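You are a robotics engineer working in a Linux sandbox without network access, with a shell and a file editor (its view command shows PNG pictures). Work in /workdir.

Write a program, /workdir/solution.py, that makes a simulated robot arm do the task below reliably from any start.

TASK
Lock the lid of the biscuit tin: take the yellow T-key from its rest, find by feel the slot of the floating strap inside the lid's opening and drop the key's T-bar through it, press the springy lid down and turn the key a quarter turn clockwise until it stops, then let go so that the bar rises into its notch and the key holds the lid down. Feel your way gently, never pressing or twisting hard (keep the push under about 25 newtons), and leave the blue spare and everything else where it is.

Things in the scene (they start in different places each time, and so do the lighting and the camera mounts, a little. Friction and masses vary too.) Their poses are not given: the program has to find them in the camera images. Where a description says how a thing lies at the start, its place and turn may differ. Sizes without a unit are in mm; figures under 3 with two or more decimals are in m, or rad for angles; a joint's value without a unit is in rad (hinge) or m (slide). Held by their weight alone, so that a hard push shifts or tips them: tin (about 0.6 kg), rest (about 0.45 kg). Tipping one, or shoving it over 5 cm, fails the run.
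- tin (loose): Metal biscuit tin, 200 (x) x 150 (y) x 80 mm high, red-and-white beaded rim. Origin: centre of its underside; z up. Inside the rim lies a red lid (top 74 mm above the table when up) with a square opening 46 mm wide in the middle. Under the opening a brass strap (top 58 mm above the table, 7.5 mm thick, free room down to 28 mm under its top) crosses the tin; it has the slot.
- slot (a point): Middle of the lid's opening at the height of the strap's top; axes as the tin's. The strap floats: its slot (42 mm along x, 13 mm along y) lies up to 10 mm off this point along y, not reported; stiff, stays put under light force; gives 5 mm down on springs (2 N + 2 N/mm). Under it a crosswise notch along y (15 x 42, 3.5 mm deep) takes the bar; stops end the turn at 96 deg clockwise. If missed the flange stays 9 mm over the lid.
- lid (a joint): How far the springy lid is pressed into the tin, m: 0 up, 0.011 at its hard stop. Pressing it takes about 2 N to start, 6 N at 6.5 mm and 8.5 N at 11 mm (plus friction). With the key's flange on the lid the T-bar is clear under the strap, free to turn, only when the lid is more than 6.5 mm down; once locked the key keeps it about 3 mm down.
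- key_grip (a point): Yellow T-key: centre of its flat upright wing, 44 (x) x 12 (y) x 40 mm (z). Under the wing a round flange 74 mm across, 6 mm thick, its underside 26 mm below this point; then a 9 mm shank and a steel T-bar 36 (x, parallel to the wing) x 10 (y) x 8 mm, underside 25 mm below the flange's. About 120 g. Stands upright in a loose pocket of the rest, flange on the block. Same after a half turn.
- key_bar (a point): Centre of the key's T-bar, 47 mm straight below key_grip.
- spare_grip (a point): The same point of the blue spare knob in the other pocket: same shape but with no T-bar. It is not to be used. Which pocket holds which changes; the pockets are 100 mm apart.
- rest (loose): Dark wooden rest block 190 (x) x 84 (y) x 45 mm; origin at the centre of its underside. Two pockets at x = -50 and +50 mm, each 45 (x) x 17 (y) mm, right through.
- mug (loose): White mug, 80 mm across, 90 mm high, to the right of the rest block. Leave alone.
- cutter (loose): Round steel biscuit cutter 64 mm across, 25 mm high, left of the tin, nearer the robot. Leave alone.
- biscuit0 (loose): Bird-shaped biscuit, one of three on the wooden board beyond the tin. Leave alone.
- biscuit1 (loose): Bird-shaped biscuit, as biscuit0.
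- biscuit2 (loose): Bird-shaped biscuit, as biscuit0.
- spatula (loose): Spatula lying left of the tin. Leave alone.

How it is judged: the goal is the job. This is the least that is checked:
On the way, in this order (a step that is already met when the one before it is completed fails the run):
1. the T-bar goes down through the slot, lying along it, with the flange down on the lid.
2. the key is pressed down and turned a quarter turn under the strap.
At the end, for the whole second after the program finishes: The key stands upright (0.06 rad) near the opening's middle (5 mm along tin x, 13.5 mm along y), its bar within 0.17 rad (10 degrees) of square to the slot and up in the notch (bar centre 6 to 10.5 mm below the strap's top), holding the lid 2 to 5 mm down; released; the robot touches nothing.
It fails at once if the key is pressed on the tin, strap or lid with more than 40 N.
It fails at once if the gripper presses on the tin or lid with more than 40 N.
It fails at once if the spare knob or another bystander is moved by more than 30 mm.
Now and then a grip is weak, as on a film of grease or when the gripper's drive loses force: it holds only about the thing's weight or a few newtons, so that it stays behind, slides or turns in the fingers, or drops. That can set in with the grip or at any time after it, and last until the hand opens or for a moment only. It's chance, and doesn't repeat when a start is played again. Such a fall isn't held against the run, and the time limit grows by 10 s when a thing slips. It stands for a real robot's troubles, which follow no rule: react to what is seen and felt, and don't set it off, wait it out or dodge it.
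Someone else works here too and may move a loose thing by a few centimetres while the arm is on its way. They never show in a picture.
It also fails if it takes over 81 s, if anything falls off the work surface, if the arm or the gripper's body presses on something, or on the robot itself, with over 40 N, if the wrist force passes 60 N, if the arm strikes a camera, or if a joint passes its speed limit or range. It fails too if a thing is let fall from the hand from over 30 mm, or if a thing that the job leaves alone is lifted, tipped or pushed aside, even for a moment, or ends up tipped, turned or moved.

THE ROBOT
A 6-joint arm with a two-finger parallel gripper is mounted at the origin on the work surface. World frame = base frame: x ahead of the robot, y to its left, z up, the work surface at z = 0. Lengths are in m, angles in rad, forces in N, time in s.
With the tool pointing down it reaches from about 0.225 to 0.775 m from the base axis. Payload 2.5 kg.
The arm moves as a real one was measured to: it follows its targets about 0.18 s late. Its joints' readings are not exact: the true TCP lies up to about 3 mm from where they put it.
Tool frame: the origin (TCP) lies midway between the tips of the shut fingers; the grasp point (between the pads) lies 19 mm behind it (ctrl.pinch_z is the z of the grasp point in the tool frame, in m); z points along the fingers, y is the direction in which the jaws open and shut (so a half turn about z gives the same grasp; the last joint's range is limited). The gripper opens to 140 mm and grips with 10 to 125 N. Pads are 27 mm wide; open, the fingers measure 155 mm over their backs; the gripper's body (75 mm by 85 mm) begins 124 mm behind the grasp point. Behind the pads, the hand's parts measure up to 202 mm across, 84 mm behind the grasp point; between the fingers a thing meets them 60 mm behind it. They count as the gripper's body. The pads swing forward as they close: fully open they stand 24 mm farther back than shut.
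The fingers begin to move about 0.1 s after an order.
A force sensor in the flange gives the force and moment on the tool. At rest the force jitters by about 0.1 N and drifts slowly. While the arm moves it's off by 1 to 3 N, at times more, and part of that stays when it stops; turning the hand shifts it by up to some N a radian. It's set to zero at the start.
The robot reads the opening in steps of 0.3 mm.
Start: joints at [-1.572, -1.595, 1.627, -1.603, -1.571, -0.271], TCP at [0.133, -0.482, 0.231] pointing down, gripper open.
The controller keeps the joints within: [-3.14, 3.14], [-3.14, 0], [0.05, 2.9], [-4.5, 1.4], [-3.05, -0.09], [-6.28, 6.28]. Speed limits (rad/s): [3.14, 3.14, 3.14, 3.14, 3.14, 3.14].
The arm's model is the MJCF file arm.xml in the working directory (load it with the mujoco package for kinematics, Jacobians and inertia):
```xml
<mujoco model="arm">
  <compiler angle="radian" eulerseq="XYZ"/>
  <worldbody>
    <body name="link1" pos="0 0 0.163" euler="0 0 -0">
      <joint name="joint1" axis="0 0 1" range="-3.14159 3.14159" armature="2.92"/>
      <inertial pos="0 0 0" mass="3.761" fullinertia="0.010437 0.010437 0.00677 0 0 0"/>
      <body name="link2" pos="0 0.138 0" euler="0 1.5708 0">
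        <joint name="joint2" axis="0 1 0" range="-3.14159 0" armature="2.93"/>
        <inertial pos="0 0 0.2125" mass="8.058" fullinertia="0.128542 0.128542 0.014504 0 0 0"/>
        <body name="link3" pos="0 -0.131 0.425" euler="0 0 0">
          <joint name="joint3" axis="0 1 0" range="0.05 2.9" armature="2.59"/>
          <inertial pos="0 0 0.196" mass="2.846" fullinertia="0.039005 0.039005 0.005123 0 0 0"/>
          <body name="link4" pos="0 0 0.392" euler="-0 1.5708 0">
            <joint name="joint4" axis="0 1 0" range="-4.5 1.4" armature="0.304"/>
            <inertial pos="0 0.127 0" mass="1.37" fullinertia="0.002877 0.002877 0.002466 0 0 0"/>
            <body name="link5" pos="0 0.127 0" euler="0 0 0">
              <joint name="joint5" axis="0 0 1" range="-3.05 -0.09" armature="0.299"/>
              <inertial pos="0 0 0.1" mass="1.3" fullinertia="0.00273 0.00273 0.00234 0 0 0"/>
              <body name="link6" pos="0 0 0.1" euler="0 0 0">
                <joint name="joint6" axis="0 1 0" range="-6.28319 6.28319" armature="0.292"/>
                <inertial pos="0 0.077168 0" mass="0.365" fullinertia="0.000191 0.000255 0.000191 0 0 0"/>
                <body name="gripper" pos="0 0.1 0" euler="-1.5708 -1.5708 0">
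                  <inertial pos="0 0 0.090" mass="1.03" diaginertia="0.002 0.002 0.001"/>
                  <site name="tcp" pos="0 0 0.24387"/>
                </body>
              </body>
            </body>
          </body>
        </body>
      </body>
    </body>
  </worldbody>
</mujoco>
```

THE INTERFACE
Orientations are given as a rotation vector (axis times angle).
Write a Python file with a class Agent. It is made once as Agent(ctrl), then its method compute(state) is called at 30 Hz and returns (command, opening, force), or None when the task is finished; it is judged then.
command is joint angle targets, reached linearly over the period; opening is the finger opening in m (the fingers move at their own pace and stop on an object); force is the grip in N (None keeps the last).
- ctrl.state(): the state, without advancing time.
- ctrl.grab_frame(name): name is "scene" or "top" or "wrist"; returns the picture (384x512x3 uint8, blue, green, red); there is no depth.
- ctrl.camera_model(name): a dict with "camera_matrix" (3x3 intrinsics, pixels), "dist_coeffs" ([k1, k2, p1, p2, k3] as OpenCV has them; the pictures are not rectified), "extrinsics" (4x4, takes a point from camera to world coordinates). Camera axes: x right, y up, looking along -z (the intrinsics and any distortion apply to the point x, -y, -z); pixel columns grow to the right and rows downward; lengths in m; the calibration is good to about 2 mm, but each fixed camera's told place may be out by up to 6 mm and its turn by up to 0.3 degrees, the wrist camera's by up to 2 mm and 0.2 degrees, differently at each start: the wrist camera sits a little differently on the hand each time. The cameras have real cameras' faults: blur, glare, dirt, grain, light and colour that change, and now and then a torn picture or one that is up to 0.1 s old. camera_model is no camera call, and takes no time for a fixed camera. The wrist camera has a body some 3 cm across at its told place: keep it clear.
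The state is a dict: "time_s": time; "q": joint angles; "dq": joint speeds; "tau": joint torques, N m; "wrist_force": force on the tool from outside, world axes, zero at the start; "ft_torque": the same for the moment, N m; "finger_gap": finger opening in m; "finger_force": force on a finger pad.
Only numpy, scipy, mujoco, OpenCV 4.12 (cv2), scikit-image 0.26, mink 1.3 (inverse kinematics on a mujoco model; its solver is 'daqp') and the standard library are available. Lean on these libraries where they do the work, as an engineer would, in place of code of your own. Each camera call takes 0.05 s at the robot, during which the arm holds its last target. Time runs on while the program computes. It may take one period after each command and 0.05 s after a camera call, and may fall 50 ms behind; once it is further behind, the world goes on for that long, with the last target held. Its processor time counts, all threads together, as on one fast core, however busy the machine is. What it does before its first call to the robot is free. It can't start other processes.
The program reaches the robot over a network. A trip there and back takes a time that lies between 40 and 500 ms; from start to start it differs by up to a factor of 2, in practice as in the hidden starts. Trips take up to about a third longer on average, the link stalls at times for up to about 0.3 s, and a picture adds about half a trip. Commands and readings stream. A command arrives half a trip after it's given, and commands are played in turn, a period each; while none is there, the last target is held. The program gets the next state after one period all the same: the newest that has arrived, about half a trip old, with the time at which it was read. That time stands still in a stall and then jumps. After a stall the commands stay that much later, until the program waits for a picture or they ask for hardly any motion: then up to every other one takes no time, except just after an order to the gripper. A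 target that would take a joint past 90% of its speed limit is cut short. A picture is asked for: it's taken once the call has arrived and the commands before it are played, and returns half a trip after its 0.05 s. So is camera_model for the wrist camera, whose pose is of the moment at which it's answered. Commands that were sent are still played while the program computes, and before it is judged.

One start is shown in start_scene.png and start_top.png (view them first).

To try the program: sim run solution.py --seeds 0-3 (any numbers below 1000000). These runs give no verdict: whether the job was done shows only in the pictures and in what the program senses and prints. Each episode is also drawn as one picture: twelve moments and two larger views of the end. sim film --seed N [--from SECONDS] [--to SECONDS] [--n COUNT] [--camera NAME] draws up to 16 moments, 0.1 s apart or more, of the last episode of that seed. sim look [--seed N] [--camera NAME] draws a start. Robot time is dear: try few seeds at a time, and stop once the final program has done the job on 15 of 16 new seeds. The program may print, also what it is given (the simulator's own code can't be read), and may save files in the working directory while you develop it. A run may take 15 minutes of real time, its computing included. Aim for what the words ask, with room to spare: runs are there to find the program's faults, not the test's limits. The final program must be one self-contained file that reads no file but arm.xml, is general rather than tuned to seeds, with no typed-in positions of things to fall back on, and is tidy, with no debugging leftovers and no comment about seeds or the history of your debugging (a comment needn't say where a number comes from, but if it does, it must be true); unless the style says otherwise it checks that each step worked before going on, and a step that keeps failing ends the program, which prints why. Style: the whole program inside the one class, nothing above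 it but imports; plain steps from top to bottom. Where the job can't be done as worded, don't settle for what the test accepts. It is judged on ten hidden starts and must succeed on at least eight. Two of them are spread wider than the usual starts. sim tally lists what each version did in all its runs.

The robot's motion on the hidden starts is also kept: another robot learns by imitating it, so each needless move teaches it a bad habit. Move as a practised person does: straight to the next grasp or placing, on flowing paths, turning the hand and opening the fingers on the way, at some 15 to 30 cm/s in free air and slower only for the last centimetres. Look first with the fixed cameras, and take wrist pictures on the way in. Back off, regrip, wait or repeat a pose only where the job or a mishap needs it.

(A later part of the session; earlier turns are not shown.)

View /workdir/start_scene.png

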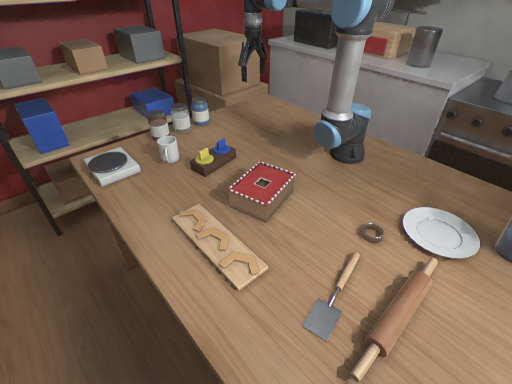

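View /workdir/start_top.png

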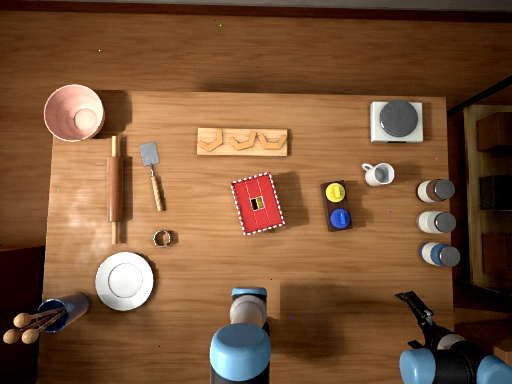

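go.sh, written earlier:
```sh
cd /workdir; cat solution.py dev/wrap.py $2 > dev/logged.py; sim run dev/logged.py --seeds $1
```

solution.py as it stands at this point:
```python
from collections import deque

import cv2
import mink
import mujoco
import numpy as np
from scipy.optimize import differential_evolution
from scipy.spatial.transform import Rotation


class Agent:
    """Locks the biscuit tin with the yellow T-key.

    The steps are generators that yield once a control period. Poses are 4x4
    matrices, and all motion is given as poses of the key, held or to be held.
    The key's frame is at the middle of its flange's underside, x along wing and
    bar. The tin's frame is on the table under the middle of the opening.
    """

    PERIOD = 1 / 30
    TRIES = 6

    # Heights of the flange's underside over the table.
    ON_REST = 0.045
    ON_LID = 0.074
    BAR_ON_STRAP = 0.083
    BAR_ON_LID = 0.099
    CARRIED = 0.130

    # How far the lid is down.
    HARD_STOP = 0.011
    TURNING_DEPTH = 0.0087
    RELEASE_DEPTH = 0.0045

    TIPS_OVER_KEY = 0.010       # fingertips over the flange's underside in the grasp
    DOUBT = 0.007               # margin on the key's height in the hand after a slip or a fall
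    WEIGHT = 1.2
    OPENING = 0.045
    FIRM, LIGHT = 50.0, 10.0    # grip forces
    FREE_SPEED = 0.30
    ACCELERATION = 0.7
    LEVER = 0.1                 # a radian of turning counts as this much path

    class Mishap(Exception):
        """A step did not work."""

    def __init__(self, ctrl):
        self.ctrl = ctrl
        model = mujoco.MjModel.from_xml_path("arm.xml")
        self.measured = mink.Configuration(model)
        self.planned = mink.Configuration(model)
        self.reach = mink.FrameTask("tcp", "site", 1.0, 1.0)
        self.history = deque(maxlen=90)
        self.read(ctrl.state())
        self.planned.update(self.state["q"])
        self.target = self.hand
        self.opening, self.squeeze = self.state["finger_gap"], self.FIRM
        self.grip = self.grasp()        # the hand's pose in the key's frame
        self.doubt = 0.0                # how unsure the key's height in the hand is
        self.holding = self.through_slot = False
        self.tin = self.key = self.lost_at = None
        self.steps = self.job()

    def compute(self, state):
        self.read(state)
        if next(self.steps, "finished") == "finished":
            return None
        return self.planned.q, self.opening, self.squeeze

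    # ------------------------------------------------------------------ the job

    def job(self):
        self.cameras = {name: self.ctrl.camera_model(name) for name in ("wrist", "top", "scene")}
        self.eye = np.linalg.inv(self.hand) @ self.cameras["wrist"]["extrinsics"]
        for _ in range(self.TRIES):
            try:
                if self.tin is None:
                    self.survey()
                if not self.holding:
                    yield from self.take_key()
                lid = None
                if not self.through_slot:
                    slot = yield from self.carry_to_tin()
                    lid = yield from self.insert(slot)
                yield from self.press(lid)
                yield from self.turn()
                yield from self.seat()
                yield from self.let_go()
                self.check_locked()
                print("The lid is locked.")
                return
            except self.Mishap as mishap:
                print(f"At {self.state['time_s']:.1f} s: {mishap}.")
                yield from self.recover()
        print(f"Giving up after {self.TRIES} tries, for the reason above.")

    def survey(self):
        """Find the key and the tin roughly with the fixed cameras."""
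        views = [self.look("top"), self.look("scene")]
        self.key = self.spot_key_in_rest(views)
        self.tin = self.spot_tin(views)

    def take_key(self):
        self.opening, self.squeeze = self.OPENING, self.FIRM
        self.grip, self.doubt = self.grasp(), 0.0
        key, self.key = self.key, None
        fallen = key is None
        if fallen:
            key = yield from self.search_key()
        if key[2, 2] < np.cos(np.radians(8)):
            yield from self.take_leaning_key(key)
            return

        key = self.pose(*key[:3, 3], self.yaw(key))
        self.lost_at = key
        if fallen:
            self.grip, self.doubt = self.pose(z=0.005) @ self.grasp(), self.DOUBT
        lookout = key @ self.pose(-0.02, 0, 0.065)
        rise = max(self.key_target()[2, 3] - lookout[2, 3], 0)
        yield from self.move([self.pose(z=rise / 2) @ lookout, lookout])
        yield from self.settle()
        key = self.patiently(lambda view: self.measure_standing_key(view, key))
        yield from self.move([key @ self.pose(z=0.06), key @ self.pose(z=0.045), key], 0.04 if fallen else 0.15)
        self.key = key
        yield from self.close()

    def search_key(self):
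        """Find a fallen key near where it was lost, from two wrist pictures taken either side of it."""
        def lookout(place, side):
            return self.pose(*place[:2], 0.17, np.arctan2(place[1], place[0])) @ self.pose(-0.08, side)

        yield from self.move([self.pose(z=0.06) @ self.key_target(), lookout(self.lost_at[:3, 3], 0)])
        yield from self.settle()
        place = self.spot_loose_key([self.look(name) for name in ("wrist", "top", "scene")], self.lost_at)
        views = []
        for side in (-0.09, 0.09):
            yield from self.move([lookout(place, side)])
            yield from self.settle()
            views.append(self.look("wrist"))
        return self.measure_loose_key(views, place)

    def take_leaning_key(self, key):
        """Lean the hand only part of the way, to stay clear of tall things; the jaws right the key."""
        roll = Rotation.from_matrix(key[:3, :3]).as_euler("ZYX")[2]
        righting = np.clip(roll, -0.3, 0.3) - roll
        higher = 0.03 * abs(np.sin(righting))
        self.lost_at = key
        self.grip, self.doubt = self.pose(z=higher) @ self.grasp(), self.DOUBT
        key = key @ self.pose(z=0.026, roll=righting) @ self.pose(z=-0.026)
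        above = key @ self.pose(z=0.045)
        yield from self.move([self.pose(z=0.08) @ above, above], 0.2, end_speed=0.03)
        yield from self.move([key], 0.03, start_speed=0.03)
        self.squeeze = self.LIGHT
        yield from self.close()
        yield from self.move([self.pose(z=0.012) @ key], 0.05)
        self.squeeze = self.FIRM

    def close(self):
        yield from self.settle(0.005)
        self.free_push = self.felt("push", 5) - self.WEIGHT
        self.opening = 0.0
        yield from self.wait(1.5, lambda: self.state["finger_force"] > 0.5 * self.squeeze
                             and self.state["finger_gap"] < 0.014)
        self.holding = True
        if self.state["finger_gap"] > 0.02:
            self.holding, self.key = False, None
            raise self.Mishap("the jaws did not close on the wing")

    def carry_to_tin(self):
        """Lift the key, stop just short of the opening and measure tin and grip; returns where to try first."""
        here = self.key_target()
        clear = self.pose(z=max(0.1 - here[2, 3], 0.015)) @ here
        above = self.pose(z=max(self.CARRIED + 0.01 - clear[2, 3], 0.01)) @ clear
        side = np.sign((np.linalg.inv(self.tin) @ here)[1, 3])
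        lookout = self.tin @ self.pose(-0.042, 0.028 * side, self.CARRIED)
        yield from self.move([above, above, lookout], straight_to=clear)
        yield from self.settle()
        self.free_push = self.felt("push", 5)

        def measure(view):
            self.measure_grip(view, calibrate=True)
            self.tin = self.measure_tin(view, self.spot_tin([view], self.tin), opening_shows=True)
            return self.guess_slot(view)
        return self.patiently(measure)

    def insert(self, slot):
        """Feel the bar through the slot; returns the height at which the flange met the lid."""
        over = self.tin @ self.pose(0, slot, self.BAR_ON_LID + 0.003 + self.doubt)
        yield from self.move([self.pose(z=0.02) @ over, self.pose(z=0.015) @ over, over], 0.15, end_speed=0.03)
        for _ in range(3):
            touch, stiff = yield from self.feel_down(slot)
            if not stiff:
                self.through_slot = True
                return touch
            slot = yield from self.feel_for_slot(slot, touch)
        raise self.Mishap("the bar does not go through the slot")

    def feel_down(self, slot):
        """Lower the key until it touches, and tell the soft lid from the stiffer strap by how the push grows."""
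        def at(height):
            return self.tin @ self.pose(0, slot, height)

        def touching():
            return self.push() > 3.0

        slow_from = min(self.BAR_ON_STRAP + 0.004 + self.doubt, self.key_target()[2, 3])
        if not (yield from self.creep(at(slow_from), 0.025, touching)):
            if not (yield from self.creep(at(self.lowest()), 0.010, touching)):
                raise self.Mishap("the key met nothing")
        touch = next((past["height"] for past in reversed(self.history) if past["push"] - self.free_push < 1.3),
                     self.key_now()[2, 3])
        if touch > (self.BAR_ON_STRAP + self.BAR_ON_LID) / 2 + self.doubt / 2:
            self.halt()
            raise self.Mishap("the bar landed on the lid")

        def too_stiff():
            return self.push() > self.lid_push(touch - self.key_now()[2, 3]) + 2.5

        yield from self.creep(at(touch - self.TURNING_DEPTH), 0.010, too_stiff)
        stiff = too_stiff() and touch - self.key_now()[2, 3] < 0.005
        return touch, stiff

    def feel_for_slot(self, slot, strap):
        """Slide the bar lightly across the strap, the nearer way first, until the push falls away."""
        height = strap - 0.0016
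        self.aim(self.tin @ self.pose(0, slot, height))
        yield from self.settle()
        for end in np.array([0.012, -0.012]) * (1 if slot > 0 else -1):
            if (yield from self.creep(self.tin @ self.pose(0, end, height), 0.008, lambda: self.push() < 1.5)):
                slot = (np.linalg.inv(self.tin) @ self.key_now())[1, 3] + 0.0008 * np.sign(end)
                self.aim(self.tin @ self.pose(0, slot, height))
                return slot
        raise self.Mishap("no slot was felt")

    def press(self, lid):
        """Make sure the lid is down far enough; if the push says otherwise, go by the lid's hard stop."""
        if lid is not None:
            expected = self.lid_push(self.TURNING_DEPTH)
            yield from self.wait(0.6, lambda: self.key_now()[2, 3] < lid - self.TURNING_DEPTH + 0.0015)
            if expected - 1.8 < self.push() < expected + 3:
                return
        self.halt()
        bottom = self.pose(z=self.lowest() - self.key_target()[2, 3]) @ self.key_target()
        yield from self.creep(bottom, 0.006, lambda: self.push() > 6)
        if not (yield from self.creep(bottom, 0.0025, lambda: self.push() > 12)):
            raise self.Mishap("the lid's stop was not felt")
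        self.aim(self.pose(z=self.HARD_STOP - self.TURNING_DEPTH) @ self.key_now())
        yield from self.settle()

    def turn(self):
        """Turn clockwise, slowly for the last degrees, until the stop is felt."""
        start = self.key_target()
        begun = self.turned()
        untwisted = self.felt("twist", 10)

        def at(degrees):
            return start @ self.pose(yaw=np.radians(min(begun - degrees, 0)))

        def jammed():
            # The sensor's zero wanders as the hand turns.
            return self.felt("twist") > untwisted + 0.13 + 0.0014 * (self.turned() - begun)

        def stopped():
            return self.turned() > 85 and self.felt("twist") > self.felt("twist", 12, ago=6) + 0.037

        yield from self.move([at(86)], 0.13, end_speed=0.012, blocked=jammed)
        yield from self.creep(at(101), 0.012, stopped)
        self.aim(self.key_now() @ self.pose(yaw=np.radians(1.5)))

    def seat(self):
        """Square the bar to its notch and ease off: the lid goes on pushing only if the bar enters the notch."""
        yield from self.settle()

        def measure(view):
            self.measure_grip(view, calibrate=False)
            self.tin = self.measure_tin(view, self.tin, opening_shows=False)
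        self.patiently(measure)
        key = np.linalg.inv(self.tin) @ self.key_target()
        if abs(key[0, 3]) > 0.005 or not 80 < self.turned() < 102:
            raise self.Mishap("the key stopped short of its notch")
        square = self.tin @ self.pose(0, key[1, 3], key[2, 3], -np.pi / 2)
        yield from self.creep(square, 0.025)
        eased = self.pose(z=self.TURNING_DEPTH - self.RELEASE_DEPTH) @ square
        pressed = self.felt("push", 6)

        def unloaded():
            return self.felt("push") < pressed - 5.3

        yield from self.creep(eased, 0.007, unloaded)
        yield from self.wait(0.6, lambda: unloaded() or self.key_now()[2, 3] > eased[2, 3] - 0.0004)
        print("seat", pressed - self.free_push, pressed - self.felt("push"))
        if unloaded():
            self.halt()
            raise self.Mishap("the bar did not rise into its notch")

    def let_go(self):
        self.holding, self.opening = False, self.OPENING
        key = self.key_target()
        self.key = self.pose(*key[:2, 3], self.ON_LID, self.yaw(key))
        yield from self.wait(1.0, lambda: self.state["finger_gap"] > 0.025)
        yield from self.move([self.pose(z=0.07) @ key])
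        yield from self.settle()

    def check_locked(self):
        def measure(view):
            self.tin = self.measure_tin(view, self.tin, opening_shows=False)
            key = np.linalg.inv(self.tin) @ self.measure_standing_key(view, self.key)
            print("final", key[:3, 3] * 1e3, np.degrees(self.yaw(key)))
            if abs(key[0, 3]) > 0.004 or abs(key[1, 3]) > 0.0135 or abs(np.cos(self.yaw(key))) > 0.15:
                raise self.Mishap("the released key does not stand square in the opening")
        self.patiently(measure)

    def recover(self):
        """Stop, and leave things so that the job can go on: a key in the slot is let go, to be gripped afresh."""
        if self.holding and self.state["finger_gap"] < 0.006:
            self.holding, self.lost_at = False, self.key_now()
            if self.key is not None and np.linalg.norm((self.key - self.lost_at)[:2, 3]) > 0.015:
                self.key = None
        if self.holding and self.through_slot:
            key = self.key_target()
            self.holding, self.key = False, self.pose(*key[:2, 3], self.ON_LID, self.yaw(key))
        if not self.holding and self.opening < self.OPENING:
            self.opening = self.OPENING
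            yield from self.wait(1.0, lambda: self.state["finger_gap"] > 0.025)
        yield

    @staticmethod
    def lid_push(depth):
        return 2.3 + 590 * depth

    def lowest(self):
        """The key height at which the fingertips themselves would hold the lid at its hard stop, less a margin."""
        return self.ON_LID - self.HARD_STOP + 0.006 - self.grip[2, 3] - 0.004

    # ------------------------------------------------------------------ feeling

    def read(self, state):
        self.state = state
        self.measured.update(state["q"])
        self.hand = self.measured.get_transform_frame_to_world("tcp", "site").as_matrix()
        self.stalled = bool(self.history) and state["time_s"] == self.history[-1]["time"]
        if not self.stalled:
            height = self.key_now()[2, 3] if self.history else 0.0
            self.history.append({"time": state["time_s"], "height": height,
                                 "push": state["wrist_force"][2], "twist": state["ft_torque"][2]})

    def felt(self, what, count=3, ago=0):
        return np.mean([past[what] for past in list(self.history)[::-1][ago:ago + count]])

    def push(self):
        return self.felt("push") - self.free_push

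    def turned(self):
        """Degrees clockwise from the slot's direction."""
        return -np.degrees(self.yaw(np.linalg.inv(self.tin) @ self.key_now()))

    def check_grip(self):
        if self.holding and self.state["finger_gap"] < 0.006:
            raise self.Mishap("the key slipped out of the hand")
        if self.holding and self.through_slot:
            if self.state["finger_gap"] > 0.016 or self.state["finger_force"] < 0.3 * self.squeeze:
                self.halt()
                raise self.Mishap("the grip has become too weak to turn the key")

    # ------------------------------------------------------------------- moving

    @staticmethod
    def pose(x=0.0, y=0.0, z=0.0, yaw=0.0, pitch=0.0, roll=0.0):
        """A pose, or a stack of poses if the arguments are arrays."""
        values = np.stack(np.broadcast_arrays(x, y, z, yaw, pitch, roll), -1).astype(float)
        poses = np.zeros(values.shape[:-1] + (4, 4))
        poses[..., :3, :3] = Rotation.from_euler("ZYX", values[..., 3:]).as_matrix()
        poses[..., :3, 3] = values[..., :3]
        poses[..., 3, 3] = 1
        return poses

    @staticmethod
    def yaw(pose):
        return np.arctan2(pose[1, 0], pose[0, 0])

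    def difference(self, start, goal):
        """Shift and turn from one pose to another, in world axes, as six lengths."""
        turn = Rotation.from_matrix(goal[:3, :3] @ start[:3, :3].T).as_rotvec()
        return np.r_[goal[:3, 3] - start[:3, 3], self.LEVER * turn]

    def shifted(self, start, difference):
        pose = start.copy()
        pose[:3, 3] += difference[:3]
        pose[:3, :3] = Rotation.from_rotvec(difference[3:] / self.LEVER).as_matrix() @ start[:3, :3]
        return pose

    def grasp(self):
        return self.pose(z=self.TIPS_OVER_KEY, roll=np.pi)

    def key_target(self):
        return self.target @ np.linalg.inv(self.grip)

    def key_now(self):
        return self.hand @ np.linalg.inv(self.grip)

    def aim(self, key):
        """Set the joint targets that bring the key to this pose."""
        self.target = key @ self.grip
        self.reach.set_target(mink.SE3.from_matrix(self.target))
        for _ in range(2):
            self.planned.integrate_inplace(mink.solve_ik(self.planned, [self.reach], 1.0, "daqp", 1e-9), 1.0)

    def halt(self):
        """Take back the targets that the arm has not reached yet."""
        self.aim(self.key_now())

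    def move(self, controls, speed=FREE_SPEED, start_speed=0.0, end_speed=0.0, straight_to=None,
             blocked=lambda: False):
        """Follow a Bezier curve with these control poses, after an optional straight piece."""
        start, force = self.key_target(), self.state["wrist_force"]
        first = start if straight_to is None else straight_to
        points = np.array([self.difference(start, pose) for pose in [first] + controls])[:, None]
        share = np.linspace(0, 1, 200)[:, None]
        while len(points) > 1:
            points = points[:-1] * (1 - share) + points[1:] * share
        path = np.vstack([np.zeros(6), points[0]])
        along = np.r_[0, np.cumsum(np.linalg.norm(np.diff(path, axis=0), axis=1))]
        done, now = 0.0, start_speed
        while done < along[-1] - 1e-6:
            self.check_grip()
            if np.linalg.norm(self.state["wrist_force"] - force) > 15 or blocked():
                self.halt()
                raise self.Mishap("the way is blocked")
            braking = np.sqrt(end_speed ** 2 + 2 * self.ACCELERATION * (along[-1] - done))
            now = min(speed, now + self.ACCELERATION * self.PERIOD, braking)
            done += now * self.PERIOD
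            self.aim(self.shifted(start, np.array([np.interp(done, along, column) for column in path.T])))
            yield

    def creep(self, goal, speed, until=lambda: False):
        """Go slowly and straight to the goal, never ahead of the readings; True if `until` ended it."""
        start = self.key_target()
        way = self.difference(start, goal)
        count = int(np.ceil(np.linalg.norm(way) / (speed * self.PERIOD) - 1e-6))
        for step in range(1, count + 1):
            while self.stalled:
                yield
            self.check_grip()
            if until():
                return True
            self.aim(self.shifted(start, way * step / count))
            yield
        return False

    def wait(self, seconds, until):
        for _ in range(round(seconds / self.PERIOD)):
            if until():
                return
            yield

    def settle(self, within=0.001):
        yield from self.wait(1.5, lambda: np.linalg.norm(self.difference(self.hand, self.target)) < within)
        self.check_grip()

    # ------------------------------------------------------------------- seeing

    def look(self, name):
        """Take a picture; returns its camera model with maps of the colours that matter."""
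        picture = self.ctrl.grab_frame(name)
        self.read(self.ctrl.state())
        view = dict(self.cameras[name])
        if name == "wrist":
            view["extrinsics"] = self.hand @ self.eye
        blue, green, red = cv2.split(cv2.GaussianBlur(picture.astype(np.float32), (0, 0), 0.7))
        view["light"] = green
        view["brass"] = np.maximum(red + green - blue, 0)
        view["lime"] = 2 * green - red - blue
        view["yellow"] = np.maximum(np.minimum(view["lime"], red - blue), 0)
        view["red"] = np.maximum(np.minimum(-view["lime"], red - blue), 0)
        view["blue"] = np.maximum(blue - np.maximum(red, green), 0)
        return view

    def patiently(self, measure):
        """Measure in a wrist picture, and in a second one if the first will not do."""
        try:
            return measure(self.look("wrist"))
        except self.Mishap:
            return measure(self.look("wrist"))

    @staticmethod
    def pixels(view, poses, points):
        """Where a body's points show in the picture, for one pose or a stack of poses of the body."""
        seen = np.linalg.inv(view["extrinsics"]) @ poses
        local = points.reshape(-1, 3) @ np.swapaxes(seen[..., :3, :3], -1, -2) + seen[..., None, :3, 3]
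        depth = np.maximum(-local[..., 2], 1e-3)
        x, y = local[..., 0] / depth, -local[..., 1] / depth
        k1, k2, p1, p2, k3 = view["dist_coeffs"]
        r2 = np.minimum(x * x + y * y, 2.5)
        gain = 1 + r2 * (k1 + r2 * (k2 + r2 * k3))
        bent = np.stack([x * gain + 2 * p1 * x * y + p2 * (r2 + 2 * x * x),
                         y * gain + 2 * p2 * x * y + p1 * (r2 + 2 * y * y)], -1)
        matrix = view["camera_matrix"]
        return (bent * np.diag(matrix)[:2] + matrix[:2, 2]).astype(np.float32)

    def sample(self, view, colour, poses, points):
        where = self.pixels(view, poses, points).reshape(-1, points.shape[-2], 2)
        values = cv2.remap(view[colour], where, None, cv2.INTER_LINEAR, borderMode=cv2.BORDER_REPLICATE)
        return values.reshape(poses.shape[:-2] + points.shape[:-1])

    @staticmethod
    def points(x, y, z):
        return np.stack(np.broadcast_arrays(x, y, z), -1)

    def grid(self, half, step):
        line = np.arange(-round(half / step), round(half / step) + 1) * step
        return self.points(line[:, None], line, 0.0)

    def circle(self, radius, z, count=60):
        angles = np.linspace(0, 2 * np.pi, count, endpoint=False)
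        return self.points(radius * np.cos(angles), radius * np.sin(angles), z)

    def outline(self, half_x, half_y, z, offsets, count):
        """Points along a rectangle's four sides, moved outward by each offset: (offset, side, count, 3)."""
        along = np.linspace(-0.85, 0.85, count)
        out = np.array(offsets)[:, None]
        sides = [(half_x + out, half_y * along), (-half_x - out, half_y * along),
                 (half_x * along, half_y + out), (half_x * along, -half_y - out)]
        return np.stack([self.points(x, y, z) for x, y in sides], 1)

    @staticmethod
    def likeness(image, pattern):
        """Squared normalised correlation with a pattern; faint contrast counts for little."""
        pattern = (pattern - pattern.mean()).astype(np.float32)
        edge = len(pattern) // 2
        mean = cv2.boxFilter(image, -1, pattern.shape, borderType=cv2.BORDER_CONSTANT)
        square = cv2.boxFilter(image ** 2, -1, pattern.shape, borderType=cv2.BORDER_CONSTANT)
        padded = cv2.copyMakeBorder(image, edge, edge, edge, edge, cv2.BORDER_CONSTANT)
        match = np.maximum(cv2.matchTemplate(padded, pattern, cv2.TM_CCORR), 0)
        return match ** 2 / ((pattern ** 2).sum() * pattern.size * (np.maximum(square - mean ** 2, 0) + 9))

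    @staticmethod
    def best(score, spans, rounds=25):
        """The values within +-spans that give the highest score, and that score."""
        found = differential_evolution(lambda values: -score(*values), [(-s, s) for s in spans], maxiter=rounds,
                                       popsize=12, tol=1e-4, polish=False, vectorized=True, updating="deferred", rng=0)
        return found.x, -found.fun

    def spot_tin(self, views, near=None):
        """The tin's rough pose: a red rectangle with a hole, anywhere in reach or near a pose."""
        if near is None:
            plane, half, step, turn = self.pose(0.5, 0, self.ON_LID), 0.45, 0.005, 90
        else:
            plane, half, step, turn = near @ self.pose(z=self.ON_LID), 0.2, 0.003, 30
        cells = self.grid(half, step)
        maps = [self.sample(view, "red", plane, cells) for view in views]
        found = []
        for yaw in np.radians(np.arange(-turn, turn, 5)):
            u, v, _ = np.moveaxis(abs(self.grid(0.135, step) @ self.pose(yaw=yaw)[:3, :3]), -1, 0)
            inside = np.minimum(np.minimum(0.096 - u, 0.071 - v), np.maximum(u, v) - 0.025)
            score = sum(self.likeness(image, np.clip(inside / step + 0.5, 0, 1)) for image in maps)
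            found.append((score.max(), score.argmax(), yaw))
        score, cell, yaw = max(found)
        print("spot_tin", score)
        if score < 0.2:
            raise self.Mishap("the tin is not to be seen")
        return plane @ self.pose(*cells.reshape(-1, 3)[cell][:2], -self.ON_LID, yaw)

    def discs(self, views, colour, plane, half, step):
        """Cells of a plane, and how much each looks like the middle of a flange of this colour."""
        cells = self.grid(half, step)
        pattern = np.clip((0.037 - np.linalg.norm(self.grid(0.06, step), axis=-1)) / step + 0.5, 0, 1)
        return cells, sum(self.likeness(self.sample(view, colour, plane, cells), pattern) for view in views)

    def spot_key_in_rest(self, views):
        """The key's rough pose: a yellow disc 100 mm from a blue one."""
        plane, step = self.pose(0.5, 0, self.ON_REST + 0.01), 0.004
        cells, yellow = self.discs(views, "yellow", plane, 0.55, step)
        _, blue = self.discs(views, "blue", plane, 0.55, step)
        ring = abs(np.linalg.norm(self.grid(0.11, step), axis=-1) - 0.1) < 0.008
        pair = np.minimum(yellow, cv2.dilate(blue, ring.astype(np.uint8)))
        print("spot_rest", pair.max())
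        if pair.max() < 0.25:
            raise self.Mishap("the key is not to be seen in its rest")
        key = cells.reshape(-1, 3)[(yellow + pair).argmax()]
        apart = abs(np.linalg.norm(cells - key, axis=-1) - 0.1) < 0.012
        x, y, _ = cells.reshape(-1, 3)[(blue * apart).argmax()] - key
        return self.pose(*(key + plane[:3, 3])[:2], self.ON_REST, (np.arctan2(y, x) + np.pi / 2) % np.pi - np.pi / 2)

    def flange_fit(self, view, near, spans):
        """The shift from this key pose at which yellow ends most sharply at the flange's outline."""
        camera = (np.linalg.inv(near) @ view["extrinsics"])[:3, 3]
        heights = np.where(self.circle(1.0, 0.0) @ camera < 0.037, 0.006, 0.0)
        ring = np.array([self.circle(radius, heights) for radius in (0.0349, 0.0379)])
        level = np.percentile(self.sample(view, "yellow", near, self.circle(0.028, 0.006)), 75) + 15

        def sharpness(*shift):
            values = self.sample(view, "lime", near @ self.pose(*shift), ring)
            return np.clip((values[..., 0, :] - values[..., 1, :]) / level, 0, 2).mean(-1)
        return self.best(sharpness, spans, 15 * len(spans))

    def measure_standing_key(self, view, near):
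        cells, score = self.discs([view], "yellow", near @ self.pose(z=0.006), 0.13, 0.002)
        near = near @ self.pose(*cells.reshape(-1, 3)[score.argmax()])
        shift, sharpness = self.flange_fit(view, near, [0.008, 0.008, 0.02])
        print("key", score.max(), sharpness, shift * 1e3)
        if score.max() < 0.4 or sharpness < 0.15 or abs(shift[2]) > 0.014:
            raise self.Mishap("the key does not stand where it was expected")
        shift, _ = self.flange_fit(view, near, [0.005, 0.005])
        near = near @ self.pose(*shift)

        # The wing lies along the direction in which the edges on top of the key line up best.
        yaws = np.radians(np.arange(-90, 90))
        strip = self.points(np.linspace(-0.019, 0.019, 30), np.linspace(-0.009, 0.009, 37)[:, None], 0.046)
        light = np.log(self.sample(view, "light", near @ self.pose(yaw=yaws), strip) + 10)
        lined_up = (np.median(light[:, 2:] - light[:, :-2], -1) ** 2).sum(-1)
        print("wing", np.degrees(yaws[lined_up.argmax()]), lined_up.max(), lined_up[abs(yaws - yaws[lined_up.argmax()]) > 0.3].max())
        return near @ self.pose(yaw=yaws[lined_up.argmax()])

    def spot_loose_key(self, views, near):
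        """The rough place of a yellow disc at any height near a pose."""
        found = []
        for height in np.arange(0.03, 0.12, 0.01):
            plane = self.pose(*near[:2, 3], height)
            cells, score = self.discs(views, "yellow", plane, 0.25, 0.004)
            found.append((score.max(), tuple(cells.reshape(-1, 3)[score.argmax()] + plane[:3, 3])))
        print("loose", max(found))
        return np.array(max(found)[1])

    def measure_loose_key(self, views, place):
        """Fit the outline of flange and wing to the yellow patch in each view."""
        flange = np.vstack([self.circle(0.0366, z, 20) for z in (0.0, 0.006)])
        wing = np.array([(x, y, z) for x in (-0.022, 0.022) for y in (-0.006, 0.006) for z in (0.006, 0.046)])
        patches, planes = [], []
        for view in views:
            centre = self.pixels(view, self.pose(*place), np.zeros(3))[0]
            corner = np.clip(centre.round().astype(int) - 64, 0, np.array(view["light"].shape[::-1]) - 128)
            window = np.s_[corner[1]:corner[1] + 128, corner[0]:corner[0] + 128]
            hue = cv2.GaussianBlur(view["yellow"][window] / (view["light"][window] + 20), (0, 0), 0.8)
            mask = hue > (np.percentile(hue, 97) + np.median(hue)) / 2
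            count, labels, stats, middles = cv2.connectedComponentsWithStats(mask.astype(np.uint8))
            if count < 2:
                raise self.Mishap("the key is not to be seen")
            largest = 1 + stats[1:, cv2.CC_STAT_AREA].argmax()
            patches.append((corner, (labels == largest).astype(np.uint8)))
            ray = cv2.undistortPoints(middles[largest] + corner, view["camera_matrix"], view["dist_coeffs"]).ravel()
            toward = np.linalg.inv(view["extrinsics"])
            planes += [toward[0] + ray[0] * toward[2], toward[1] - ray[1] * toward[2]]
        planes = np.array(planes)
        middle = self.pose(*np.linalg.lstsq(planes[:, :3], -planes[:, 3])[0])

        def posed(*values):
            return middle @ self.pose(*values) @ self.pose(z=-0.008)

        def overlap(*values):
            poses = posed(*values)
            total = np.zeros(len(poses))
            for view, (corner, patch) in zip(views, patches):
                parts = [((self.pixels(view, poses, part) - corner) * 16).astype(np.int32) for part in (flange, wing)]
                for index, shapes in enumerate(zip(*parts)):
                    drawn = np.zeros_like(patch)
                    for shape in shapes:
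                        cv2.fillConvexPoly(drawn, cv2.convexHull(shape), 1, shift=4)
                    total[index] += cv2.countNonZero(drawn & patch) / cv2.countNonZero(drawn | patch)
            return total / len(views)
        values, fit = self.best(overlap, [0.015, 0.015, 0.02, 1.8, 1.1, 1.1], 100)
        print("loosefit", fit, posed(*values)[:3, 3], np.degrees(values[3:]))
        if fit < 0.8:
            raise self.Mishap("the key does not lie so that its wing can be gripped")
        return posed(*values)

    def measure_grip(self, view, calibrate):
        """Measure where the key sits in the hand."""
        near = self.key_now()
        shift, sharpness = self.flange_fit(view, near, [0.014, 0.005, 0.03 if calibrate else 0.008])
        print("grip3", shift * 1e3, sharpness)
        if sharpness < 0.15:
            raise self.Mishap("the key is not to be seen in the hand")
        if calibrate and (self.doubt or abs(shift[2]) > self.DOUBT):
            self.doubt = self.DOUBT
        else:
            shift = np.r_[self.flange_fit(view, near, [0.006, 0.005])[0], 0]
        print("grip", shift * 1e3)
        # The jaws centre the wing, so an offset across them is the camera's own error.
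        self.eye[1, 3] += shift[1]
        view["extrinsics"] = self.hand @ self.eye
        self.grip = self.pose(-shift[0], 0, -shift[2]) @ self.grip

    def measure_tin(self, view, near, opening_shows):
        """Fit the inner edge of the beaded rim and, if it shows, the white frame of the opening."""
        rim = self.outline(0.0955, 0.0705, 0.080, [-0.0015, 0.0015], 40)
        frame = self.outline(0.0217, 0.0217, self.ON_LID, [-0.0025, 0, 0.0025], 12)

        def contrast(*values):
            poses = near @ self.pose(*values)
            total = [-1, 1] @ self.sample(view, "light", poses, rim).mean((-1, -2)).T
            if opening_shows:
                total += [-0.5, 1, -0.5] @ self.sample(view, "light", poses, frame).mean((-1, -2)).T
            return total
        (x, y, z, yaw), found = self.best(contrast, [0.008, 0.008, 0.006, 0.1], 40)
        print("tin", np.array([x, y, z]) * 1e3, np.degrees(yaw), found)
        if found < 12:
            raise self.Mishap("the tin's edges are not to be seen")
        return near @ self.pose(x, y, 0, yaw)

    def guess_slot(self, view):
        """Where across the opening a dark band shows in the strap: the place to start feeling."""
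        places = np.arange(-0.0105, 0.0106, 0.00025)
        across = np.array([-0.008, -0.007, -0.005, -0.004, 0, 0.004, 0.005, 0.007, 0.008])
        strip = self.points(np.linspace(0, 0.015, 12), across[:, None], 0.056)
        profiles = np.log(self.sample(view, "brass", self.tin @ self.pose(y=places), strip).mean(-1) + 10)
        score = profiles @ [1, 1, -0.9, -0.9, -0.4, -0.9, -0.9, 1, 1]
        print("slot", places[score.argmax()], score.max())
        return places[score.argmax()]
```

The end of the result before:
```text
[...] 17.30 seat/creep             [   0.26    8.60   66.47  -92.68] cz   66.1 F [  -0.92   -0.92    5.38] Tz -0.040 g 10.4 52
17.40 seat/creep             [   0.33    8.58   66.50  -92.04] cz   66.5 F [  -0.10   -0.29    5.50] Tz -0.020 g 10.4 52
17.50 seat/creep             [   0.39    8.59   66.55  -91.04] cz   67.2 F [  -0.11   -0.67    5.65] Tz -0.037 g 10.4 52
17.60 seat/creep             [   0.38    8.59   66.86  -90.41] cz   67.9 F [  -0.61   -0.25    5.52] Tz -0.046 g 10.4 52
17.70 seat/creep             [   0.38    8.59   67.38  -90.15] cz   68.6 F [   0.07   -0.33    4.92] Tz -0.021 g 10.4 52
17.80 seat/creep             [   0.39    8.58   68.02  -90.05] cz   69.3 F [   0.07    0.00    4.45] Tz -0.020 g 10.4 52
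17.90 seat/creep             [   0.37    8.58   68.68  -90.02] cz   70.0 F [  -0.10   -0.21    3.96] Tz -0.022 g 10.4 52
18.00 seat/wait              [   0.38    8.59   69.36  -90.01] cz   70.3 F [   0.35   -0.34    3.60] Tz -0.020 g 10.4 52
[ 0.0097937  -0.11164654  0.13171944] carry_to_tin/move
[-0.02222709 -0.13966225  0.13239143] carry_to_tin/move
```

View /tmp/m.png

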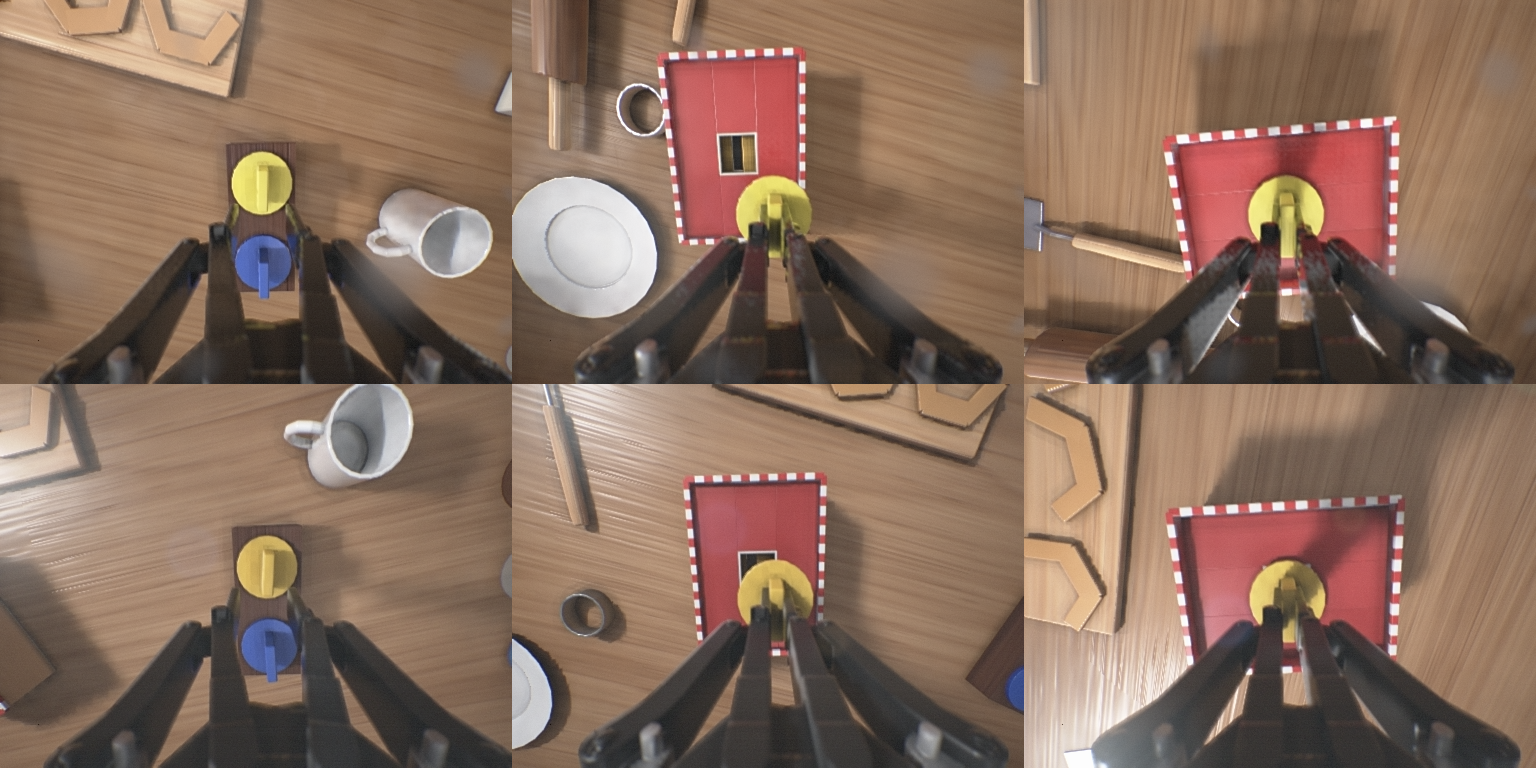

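```bash
cd /workdir; python3 - <<'E'
s=open('solution.py').read()
def rep(a,b):
    global s
    assert s.count(a)==1,(a,s.count(a)); s=s.replace(a,b)
rep('''                    slot = yield from self.carry_to_tin()
                    lid = yield from self.insert(slot)''','''                    way = yield from self.carry_to_tin()
                    lid = yield from self.insert(way)''')
rep("returns where to try first.","returns which way to feel first.")
rep("self.pose(-0.042, 0.028 * side","self.pose(-0.05, 0.028 * side")
rep("return self.guess_slot(view)","return self.darker_side(view)")
rep('''    def insert(self, slot):
        """Feel the bar through the slot; returns the height at which the flange met the lid."""
        over = self.tin @ self.pose(0, slot, self.BAR''','''    def insert(self, way):
        """Go down the middle of the opening and feel the bar through the slot; returns where the lid was met."""
        slot = 0.0
        over = self.tin @ self.pose(0, slot, self.BAR''')
rep('''            touch, stiff = yield from self.feel_down(slot)
            if not stiff:''','''            touch, on_strap = yield from self.feel_down(slot)
            if not on_strap:''')
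rep("self.feel_for_slot(slot, touch)","self.feel_for_slot(slot, touch, way)")
rep('''"""Lower the key until it touches, and tell the soft lid from the stiffer strap by how the push grows."""''','''"""Lower the key; returns the height at which it touched, and whether that was the strap and not the lid."""''')
rep('''
        def too_stiff():''','''        if not self.doubt and touch > self.BAR_ON_STRAP - 0.002:
            return touch, True

        # The lid yields and is pressed on down; the strap is three times as stiff.
        def too_stiff():''')
rep('''        stiff = too_stiff() and touch - self.key_now()[2, 3] < 0.005
        return touch, stiff''','''        return touch, too_stiff() and touch - self.key_now()[2, 3] < 0.005''')
rep('''    def feel_for_slot(self, slot, strap):
        """Slide the bar lightly across the strap, the nearer way first, until the push falls away."""''','''    def feel_for_slot(self, slot, strap, way):
        """Slide the bar lightly across the strap, one way and if need be the other, until the push falls away."""''')
rep('''        yield from self.settle()
        for end in np.array([0.012, -0.012]) * (1 if slot > 0 else -1):''','''        for end in (0.012 * way, -0.012 * way):''')
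rep('''    def guess_slot(self, view):
        """Where across the opening a dark band shows in the strap: the place to start feeling."""''','''    def darker_side(self, view):
        """The side of the opening, +1 or -1 along the tin's y, on which a dark band shows in the strap."""''')
rep("        return places[score.argmax()]","        return 1 if places[score.argmax()] > 0 else -1")
open('solution.py','w').write(s)
E
cat > dev/drop.py <<'E'
_B2=Agent
class Agent(_B2):
    left=None
    def compute(s,st):
        r=super().compute(st)
        if r is None: return r
        if s.left is None and s.holding:
            a=s.key[:2,3]; b=s.tin[:2,3]; gone=np.linalg.norm(s.key_now()[:2,3]-a)
            frac=[0.15,0.3,0.4,0.75][int(a[0]*1e5)%4]
            if gone>frac*np.linalg.norm(b-a)-0.035 and s.key_now()[2,3]>0.1: s.left=5; print('DROP',frac,st['time_s'])
        if s.left:
            s.left-=1; return r[0],0.02,r[2]
        return r
E
bash dev/go.sh 10-13 dev/drop.py
```

```text
seed 10: ran (62.06 s, 1.95 s of it while the program computed)
  peaks (forces smoothed over 0.04 s; joint_speed as a share of its limit): {'wrist_N': 17.31, 'joint_speed': 0.41}
  printed:
    spot_rest 1.3382877
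    spot_tin 1.8046067
    key 0.93856865 0.5024230480194092 [0.82  0.349 1.71 ]
    wing -2.0 0.16932805 0.0007418362
    DROP 0.3 4.6417
    At 5.0 s: the key slipped out of the hand.
    loose (np.float32(2.2206702), (np.float64(0.4491962213746071), np.float64(-0.12337782165360814), np.float64(0.03)))
    loosefit 0.9571956186705883 [ 0.448 -0.126  0.016] [-24.811  -2.649 -35.083]
    At 13.8 s: the jaws did not close on the wing.
    loose (np.float32(2.2256389), (np.float64(0.45233207174499035), np.float64(-0.12162536097049367), np.float64(0.03)))
    loosefit 0.9572168710861291 [ 0.45  -0.125  0.016] [-24.455  -2.084 -34.781]
    At 22.7 s: the jaws did not close on the wing.
    loose (np.float32(2.2203906), (np.float64(0.4496823350883639), np.float64(-0.12066479849103749), np.float64(0.03)))
    loosefit 0.954705697730565 [ 0.45  -0.124  0.016] [-25.445  -3.158 -35.582]
    At 31.5 s: the jaws did not close on the wing.
    loose (np.float32(2.245924), (np.float64(0.4504886736087898), np.float64(-0.11998676582113947), np.float64(0.03)))
    loosefit 0.9506326414897696 [ 0.451 -0.122  0.016] [-24.876  -1.635 -35.769]
    At 40.4 s: the jaws did not close on the wing.
    loose (np.float32(2.2281456), (np.float64(0.45512208102960416), np.float64(-0.1184835667331417), np.float64(0.03)))
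    loosefit 0.9562869847622107 [ 0.453 -0.121  0.015] [-25.916  -3.822 -35.812]
    grip3 [ 1.457  1.996 11.49 ] 0.6465569734573364
    grip [ 1.457  1.996 11.49 ]
    spot_tin 0.5111288
    tin [-2.343 -0.05   0.343] 0.3255175007975209 175.31776809692383
    slot -0.002999999999999994 3.8990211486816393
    grip3 [ 0.656 -0.278  1.734] 0.7024204134941101
    grip [ 0.284 -0.277  0.   ]
    tin [-7.506 -4.049 -5.972] -4.833166486352447 6.197975158691406
    grip3 [0.32  0.032 1.727] 0.6975205540657043
    grip [-0.086 -0.007  0.   ]
    tin [-1.385  7.381  1.308] 5.725677580456652 3.8958816528320312
    At 60.4 s: the tin's edges are not to be seen.
    Giving up after 6 tries, for the reason above.
    LOG dev/runs/219916688073686_15455.pkl
seed 11: ran (29.72 s, 0.75 s of it while the program computed)
  peaks (forces smoothed over 0.04 s; joint_speed as a share of its limit): {'wrist_N': 10.13, 'joint_speed': 0.67}
  printed:
    spot_rest 0.75438404
    spot_tin 0.8792916
    key 0.9260015 0.4241771399974823 [-0.414  0.04   0.499]
    wing -4.0 0.14303248 0.002837371
    DROP 0.75 5.4417
    At 5.8 s: the key slipped out of the hand.
    loose (np.float32(1.1817364), (np.float64(0.33722376922646796), np.float64(0.10708503201370288), np.float64(0.060000000000000005)))
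    loosefit 0.897677590410174 [0.343 0.11  0.02 ] [-41.506   1.118  37.622]
    grip3 [-1.315  1.112 -0.086] 0.5723601579666138
    grip [-1.315  1.112 -0.086]
    spot_tin 0.5733843
    tin [-1.265 -0.29   0.154] -1.4854914008049955 179.575439453125
    slot 0.008000000000000016 2.9025991916656477
    grip3 [ 0.639 -0.579  3.214] 0.6048868298530579
    grip [-0.365 -0.581  0.   ]
    tin [ 0.959  1.687 -0.196] -0.03691071933098727 84.79079055786133
    seat 6.661149949444552 4.627240963345135
    tin [-0.816 -0.326  0.601] -0.16438601741594602 88.79669952392578
    key 0.9008421 0.6808468699455261 [0.7   0.699 0.185]
    wing 3.0000000000000004 0.007942267 0.00010245629
    final [-0.466  5.545 74.   ] -86.83561398258404
    The lid is locked.
    LOG dev/runs/219884228320949_15458.pkl
seed 12: ran (20.27 s, 0.78 s of it while the program computed)
  peaks (forces smoothed over 0.04 s; joint_speed as a share of its limit): {'wrist_N': 46.01, 'joint_speed': 0.59}
  printed:
    spot_rest 1.4157523
    spot_tin 1.7993493
    key 0.90721446 0.42025306820869446 [0.57  0.485 1.901]
    wing -2.0 0.19548617 0.008118614
    DROP 0.75 5.85
    At 6.2 s: the key slipped out of the hand.
    loose (np.float32(1.9516795), (np.float64(0.3724726104819607), np.float64(0.079642125918474), np.float64(0.03)))
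    loosefit 0.7922832546705608 [ 0.375  0.074 -0.001] [ -0.378 -24.683 -30.949]
    At 11.1 s: the key does not lie so that its wing can be gripped.
    loose (np.float32(1.9568996), (np.float64(0.3724726104819607), np.float64(0.079642125918474), np.float64(0.03)))
    loosefit 0.805197245186823 [0.361 0.075 0.012] [-47.424  36.94  -45.959]
    At 18.4 s: the way is blocked.
    At 18.5 s: the way is blocked.
    At 18.6 s: the way is blocked.
    At 18.9 s: the way is blocked.
    Giving up after 6 tries, for the reason above.
    LOG dev/runs/219874691984288_15456.pkl
seed 13: ran (38.29 s, 0.58 s of it while the program computed)
  peaks (forces smoothed over 0.04 s; joint_speed as a share of its limit): {'wrist_N': 44.03, 'joint_speed': 0.19}; upsets: ['tin was moved 32 mm at 4.8 s']
  printed:
    spot_rest 1.4099116
    spot_tin 1.7588706
    key 0.9087804 0.47495588660240173 [0.663 0.615 2.251]
    wing 5.0 0.1330831 0.013575887
    DROP 0.75 5.175
    grip3 [ 8.424 -4.999 -1.642] 0.5221176743507385
    grip [ 5.996 -4.997  0.   ]
    spot_tin 0.55856586
    tin [ 0.42  -0.276  2.257] 1.9369078215185551 140.4445915222168
    slot 0.009500000000000017 2.4142675399780273
    At 6.5 s: the bar landed on the lid.
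    At 6.7 s: the way is blocked.
    grip3 [-1.374 -5.    -9.271] 0.4509020745754242
    grip [-1.374 -5.    -9.271]
    spot_tin 0.561297
    tin [-0.351  2.194  2.473] -0.037422082309574285 173.7761993408203
    slot 0.010500000000000018 2.8005468845367423
    At 8.8 s: the bar landed on the lid.
    grip3 [ -2.927  -4.514 -23.2  ] 0.5842444896697998
    grip [ -2.927  -4.514 -23.2  ]
    spot_tin 0.54897255
    tin [-0.883  1.484  2.148] -0.2405079290766001 168.42098236083984
    slot 0.010250000000000018 2.8569675445556633
    At 18.4 s: no slot was felt.
    grip3 [-0.287  0.785 -4.022] 0.5747254490852356
    grip [-0.287  0.785 -4.022]
    spot_tin 0.57295996
    tin [-0.896  1.308  2.602] -0.038889327174502775 155.2268524169922
    slot 0.009500000000000017 2.4582264900207504
    At 28.0 s: no slot was felt.
    grip3 [0.03  0.107 0.433] 0.5827810168266296
    grip [0.03  0.107 0.433]
    spot_tin 0.581884
    tin [ 0.264 -0.585  2.585] -0.0070579625526528775 155.78639602661133
    slot 0.009750000000000017 2.6744925022125243
    At 36.9 s: no slot was felt.
    Giving up after 6 tries, for the reason above.
    LOG dev/runs/219900290563768_15457.pkl
seed 10 drawn, picture: /workdir/pics/film_13_10.png
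seed 11 drawn, picture: /workdir/pics/film_13_11.png
seed 12 drawn, picture: /workdir/pics/film_13_12.png
seed 13 drawn, picture: /workdir/pics/film_13_13.png
4 run
```

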